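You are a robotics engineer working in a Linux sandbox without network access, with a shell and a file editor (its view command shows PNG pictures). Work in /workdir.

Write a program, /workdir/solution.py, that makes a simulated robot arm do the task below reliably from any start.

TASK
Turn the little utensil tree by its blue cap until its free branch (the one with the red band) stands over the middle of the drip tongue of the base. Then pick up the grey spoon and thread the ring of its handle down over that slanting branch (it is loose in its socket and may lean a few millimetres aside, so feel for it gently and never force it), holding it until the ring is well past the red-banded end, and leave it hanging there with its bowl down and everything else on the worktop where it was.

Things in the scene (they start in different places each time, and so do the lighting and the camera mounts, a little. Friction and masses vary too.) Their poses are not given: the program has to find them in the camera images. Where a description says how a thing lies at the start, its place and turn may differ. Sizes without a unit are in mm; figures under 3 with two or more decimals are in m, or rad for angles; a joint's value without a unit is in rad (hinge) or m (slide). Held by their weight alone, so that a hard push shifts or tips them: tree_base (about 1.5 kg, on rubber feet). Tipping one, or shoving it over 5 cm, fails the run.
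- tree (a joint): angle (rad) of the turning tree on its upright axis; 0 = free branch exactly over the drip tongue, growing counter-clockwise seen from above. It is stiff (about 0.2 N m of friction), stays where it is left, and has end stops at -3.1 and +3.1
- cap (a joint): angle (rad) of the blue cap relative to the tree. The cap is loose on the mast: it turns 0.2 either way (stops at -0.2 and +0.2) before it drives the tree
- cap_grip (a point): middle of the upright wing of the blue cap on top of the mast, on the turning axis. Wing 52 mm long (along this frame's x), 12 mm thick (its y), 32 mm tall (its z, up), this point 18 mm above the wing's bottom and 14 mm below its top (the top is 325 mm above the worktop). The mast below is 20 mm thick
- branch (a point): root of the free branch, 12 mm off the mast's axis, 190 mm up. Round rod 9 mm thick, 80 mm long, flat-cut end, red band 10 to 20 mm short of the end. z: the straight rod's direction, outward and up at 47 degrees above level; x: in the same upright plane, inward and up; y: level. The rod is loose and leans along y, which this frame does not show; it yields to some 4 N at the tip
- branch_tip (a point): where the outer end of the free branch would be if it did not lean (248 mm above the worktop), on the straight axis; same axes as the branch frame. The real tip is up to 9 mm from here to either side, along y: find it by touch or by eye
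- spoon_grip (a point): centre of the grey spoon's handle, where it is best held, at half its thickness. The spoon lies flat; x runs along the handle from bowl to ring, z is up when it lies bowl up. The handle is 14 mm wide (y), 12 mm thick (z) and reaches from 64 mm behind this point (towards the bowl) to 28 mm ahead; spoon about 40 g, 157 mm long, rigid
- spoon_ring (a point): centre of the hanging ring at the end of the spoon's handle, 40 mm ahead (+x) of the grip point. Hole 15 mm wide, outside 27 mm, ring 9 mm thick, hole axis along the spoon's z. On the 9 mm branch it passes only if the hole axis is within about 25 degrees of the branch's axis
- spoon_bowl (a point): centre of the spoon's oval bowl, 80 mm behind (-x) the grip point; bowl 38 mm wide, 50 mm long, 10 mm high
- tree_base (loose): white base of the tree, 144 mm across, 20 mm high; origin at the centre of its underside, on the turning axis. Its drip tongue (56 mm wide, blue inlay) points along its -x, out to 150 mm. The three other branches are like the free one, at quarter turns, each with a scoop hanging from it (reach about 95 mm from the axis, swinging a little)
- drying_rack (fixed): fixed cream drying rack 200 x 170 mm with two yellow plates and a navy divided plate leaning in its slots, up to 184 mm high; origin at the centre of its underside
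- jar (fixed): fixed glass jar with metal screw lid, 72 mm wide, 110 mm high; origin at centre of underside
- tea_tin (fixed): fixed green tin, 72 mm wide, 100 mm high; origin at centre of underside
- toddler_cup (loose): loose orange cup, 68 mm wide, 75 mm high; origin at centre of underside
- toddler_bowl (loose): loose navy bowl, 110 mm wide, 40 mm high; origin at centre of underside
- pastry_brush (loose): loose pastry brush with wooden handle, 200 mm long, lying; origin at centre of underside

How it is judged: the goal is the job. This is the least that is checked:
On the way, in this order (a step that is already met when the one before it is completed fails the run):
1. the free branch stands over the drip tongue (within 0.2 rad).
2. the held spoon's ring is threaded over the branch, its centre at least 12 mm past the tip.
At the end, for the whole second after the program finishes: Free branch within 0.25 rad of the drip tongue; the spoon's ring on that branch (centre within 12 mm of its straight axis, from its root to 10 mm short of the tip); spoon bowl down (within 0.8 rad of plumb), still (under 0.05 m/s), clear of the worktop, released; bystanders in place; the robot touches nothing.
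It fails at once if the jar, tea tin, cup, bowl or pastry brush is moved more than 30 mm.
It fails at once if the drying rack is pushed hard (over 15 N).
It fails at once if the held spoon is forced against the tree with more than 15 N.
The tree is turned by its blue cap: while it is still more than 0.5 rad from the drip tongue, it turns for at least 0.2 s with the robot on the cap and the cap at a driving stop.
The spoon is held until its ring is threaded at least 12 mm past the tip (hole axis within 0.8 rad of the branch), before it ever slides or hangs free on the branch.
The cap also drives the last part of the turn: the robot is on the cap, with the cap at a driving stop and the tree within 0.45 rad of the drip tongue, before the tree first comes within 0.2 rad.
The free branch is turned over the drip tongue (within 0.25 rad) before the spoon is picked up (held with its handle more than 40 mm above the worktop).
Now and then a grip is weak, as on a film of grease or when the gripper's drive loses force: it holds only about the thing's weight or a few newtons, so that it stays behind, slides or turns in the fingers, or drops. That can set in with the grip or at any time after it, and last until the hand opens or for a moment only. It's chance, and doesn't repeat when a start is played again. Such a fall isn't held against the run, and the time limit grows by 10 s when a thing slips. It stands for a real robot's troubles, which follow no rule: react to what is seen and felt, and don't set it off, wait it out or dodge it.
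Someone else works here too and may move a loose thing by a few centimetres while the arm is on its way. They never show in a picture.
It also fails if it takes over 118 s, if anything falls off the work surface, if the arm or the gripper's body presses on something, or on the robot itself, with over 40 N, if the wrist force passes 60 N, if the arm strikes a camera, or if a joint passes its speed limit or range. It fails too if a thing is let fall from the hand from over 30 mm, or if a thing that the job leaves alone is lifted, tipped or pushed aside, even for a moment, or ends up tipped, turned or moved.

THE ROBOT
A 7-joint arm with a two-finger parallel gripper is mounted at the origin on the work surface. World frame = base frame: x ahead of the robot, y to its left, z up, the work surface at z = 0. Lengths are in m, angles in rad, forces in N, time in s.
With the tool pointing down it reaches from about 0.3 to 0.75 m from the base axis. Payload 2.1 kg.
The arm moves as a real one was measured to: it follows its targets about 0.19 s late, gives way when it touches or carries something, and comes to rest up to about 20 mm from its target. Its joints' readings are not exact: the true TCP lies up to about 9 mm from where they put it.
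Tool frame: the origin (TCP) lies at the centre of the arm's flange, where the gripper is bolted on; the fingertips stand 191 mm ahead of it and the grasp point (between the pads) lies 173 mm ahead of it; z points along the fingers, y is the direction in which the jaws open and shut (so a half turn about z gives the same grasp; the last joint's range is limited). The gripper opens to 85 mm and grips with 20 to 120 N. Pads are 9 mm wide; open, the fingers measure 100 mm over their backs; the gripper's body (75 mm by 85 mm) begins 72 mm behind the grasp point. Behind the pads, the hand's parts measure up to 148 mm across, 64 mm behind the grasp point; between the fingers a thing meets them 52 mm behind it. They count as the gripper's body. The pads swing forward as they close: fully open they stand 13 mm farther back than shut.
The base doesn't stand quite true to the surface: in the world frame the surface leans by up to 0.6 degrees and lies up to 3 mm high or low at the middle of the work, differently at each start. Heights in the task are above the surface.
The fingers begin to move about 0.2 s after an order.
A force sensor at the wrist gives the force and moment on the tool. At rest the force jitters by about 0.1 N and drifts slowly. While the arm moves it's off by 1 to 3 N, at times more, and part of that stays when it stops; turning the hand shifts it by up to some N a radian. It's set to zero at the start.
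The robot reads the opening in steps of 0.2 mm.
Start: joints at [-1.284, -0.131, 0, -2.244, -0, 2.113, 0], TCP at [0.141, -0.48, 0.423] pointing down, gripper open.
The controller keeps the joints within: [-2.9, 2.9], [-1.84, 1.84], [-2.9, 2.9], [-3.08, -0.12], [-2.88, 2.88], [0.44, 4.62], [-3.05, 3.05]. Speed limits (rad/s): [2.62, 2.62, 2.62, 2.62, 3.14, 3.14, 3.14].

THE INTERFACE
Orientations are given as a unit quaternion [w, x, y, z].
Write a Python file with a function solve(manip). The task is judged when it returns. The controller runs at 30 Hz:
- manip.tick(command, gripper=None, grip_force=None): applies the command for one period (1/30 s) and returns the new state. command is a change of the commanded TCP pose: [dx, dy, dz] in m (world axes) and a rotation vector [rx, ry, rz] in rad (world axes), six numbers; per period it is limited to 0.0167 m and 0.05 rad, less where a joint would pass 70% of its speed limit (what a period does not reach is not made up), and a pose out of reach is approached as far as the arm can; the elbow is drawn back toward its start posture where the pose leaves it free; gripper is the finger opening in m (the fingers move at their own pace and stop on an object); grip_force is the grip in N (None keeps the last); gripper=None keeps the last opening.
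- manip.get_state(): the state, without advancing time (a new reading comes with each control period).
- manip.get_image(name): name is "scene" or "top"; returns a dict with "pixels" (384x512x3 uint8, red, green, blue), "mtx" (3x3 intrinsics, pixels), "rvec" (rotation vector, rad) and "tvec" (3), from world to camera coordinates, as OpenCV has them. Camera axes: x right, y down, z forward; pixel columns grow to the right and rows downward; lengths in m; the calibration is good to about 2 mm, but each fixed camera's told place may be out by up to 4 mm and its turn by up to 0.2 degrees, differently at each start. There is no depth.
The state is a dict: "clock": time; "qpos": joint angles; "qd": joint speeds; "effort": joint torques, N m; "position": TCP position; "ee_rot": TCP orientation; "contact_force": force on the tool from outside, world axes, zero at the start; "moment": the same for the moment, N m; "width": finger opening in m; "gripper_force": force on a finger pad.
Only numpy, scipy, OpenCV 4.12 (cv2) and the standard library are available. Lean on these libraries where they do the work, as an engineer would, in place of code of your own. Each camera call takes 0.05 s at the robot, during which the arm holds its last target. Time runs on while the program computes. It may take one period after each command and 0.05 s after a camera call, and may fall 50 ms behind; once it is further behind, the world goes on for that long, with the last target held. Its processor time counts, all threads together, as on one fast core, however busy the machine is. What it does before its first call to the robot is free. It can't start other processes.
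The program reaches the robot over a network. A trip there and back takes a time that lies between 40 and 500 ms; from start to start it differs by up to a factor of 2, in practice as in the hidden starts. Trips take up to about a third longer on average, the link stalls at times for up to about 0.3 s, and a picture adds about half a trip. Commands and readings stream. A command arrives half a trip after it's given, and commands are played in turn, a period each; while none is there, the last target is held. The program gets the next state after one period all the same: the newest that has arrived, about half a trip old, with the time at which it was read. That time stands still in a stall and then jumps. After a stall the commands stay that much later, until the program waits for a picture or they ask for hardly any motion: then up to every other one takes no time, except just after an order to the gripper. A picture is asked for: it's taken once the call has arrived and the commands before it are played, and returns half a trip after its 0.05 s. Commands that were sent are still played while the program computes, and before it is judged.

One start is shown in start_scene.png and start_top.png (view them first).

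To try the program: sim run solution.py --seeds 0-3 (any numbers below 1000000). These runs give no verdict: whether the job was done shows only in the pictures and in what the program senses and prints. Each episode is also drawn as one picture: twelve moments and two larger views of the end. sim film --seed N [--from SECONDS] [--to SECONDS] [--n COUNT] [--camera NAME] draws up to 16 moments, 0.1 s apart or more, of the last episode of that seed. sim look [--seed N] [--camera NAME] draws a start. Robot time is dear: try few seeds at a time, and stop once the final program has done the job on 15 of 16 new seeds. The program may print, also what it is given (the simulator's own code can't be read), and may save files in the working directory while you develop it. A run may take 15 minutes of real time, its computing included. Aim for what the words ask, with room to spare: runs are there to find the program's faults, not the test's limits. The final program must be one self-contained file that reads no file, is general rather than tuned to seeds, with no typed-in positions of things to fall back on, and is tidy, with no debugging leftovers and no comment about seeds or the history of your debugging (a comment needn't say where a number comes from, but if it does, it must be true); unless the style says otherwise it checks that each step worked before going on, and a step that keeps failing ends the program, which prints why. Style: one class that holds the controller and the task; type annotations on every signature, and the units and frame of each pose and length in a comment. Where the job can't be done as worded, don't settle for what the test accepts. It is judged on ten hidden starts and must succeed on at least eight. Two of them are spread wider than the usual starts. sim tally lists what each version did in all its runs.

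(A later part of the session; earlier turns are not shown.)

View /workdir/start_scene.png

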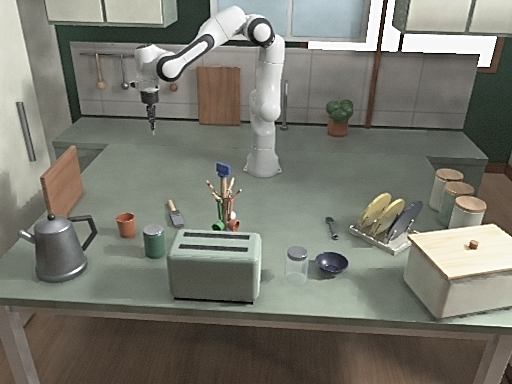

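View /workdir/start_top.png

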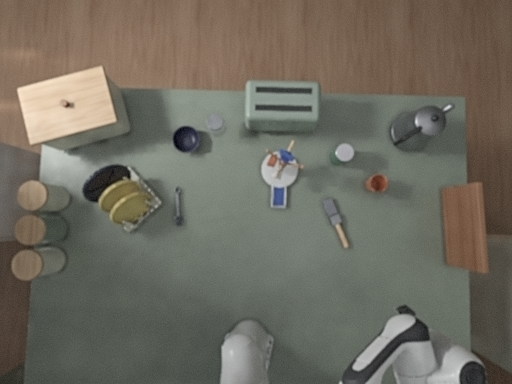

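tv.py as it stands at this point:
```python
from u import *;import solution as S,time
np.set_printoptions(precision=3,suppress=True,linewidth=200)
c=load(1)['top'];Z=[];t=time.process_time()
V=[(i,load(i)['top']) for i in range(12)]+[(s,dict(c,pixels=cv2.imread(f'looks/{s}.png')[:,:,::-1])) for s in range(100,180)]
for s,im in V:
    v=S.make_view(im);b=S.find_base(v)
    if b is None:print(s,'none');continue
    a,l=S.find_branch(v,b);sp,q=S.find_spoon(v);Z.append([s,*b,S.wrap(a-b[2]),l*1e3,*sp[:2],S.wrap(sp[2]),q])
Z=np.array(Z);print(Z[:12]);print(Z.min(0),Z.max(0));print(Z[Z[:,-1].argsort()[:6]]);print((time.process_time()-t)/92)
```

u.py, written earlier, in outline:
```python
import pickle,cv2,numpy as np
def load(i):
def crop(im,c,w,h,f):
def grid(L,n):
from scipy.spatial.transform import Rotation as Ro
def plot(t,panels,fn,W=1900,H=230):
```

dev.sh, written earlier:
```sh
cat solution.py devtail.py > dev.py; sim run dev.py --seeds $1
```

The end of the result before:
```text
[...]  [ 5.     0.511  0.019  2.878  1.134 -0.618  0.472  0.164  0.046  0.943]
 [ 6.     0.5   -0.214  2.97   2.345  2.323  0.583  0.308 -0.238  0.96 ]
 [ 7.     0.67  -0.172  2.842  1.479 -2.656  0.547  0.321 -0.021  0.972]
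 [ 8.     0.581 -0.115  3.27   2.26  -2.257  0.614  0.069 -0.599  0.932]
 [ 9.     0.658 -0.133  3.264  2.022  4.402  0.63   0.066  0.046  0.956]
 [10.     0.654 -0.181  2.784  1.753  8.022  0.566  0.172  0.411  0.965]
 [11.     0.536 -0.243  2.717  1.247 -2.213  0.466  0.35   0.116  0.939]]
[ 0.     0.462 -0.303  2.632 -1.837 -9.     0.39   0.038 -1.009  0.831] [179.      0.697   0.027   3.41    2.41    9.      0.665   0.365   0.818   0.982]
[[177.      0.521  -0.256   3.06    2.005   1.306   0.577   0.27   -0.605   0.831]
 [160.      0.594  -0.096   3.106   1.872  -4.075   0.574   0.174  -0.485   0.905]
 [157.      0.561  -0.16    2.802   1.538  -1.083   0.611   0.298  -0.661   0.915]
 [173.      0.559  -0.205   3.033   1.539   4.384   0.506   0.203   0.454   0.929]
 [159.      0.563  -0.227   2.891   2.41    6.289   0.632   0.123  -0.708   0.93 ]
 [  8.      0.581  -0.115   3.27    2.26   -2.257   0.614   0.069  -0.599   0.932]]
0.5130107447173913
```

```bash
cd /workdir; cat >> tv.py <<'E'
print(Z[Z[:,4]<1])
L=[]
for z in Z[Z[:,4]<1]:
    im=dict(V)[int(z[0])];P=S.make_view(im)['camera']@np.r_[z[1:3],.1,1];L.append(crop(im['pixels'],P[:2]/P[2],80,80,8))
if L:cv2.imwrite('z.png',grid(L,len(L)))
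E
python3 tv.py | tail -4; sh dev.sh 1-2
```

View /workdir/z.png

```text
 [123.      0.565  -0.293   2.828  -1.837   9.      0.448   0.31   -0.021   0.955]
 [163.      0.661  -0.129   3.29    0.434   3.908   0.578   0.265   0.352   0.961]
 [164.      0.605  -0.084   2.779   0.47   -0.716   0.587   0.268  -0.393   0.965]
 [166.      0.63   -0.06    2.811  -0.321   0.728   0.493   0.322  -0.151   0.963]]
seed 1: ran (110.44 s, 1.89 s of it while the program computed)
  peaks (forces smoothed over 0.04 s; joint_speed as a share of its limit): {'wrist_N': 7.08, 'joint_speed': 0.48}
  printed:
    [0.0-0.9] survey  base [ 0.6039 -0.0556  3.3851] ang 1.475 lean 0.0068 lag 15
    [5.5-6.1] has_moved False 
    [8.4-10.9] feel_wing [ 0.6109 -0.0554  0.3038] 
    [14.6-15.3] feel_wing [ 0.6146 -0.0691  0.3017] 
    [8.4-17.6] centre_on_cap  off [ 0.0091 -0.0138  0.    ] spoon [0. 0. 0.] pt [0.    0.    0.191]
    [0.9-24.2] turn_cap  
    [26.0-27.1] survey  base [ 0.6058 -0.057   3.3569] ang 0.112 lean 0.0070 lag 15
    [29.8-30.4] has_moved False 
    [27.1-36.6] turn_cap  
    [38.4-39.6] survey  base [ 0.6058 -0.0568  3.3597] ang -0.151 lean 0.0076 lag 15
    [42.2-42.8] has_moved False 
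    [39.6-49.2] turn_cap  
    [51.1-52.2] survey  base [ 0.6055 -0.0566  3.3621] ang -0.150 lean 0.0069 lag 15
    [54.9-55.4] has_moved False 
    [52.2-61.8] turn_cap  
    [63.7-64.8] survey  base [ 0.6057 -0.0569  3.3618] ang 0.122 lean 0.0085 lag 16
    the free branch stands +0.12 rad from the tongue
    [64.8-64.8] plan_grasp (np.float64(0.2617993877991494), 0.056) 
    [69.5-70.1] has_moved False 
    the jaws did not close on the handle; looking again
    [64.8-76.2] pick_spoon False off [ 0.0091 -0.0138  0.    ] spoon [0.5226 0.1627 0.3834] pt [0.    0.    0.191]
    [78.4-79.5] survey  base [ 0.6057 -0.0569  3.36  ] ang 0.141 lean 0.0075 lag 15
    [79.5-79.5] plan_grasp (np.float64(0.2617993877991494), 0.056) 
    [84.2-84.8] has_moved False 
    the jaws did not close on the handle; looking again
    [79.5-90.8] pick_spoon False off [ 0.0091 -0.0138  0.    ] spoon [0.5237 0.1546 0.3284] pt [0.    0.    0.191]
    [93.0-94.1] survey  base [ 0.6056 -0.0569  3.3608] ang 0.132 lean 0.0078 lag 16
    [94.1-94.1] plan_grasp (np.float64(0.2617993877991494), 0.056) 
    [98.8-99.4] has_moved False 
    the jaws did not close on the handle; looking again
    [94.1-105.5] pick_spoon False off [ 0.0091 -0.0138  0.    ] spoon [0.5262 0.1505 0.2818] pt [0.    0.    0.191]
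    [107.7-108.8] survey  base [ 0.6056 -0.057   3.3591] ang 0.133 lean 0.0080 lag 15
    log 8467
seed 2: ran (65.39 s, 1.68 s of it while the program computed)
  peaks (forces smoothed over 0.04 s; joint_speed as a share of its limit): {'wrist_N': 6.45, 'joint_speed': 0.49}; upsets: ['spoon was moved 19 mm at 30.1 s']
  printed:
    [0.0-0.7] survey  base [ 0.6406 -0.1654  2.7412] ang 1.877 lean -0.0025 lag 13
    [4.8-5.2] has_moved False 
    [7.5-10.9] feel_wing [ 0.6385 -0.1676  0.3048] 
    [14.5-15.8] feel_wing [ 0.6384 -0.1764  0.3019] 
    [7.5-18.1] centre_on_cap  off [-0.0029 -0.0109  0.    ] spoon [0. 0. 0.] pt [0.    0.    0.191]
    [0.7-24.7] turn_cap  
    [26.9-27.8] survey  base [ 0.6465 -0.166   2.5522] ang 0.066 lean 0.0037 lag 12
    the free branch stands +0.07 rad from the tongue
    [27.8-27.8] plan_grasp (np.float64(0.2617993877991494), 0.056) 
    [32.3-32.9] has_moved True 
    the spoon was moved, or the way to it is blocked; looking again
    [27.8-32.9] pick_spoon False off [-0.0029 -0.0109  0.    ] spoon [ 0.5218  0.1456 -0.0278] pt [0.    0.    0.191]
    [35.0-35.9] survey  base [ 0.6466 -0.166   2.5529] ang 0.072 lean 0.0038 lag 13
    [35.9-35.9] plan_grasp (np.float64(0.2617993877991494), 0.056) 
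    [40.8-41.4] has_moved False 
    the jaws did not close on the handle; looking again
    [35.9-47.1] pick_spoon False off [-0.0029 -0.0109  0.    ] spoon [ 0.5381  0.1369 -0.0016] pt [0.    0.    0.191]
    [49.4-50.2] survey  base [ 0.6464 -0.1658  2.5524] ang 0.070 lean 0.0037 lag 12
    [50.2-50.2] plan_grasp (np.float64(0.2617993877991494), 0.056) 
    [54.7-55.1] has_moved False 
    [50.2-60.9] pick_spoon False off [-0.0029 -0.0109  0.0035] spoon [0.5379 0.1297 6.229 ] pt [ 0.0536 -0.      0.1736]
    [62.9-63.8] survey  base [ 0.6465 -0.166   2.5525] ang 0.067 lean 0.0041 lag 13
    log 972474
seed 1 drawn, picture: /workdir/pics/film_16_1.png
seed 2 drawn, picture: /workdir/pics/film_16_2.png
2 run
```

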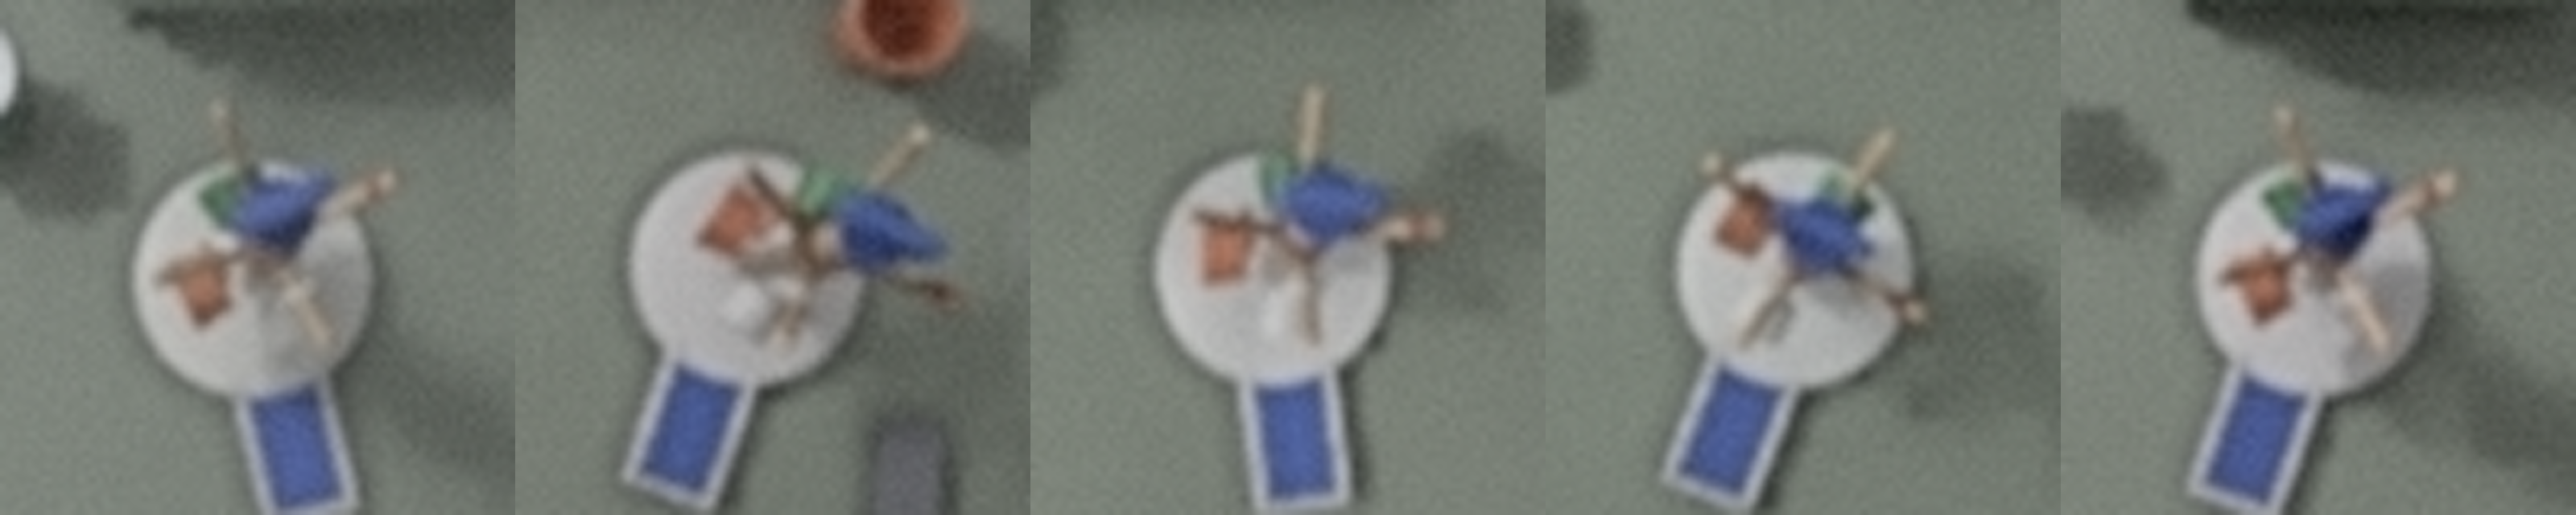

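```bash
cd /workdir; cat > pl.py <<'E'
from u import *;import sys,solution as S
log,ims,ev=pickle.load(open(f'data/run_{sys.argv[1]}.pkl','rb'));a,b=float(sys.argv[2]),float(sys.argv[3])
log=[l for l in log if a<l['clock']<b];g=lambda k:np.array([l[k] for l in log]);t=g('clock');R=Ro.from_quat(g('ee_rot'),scalar_first=True)
p=g('position')+R.apply(g('point'));G=g('goal');A=np.eye(3)
if len(sys.argv)>4:A=Ro.from_euler('ZY',[log[len(log)//2]['yaw'],S.ROD_SLOPE-np.pi/2]).as_matrix()
o=np.median(G,0);cl=lambda x,m:np.clip(x,-m,m)
Gd=np.array([G[max(0,i-l['lag'])] for i,l in enumerate(log)])
rot=(R*Ro.concatenate([S.attitude(log[max(0,i-l['lag'])]['yaw'],log[max(0,i-l['lag'])]['tilt']) for i,l in enumerate(log)]).inv()).as_rotvec()
plot(t,[('pos',cl(np.c_[(p-o)@A,(G-o)@A]*1e3,50)),('err',cl((p-Gd)@A*1e3,8)),('F',g('contact_force')@A-np.median(g('contact_force')@A,0)),('M',g('moment')-np.median(g('moment'),0)),('w',np.c_[g('width'),g('jaws')]*1e3),('gf',g('gripper_force')),('rot',cl(rot,.06))],sys.argv[5] if len(sys.argv)>5 else 'z.png',H=200)
E
python3 pl.py 972474 5 25; cp z.png z2.png; python3 pl.py 972474 54 62
```

View /workdir/z2.png

View /workdir/z.png

View /workdir/pics/film_16_2.png

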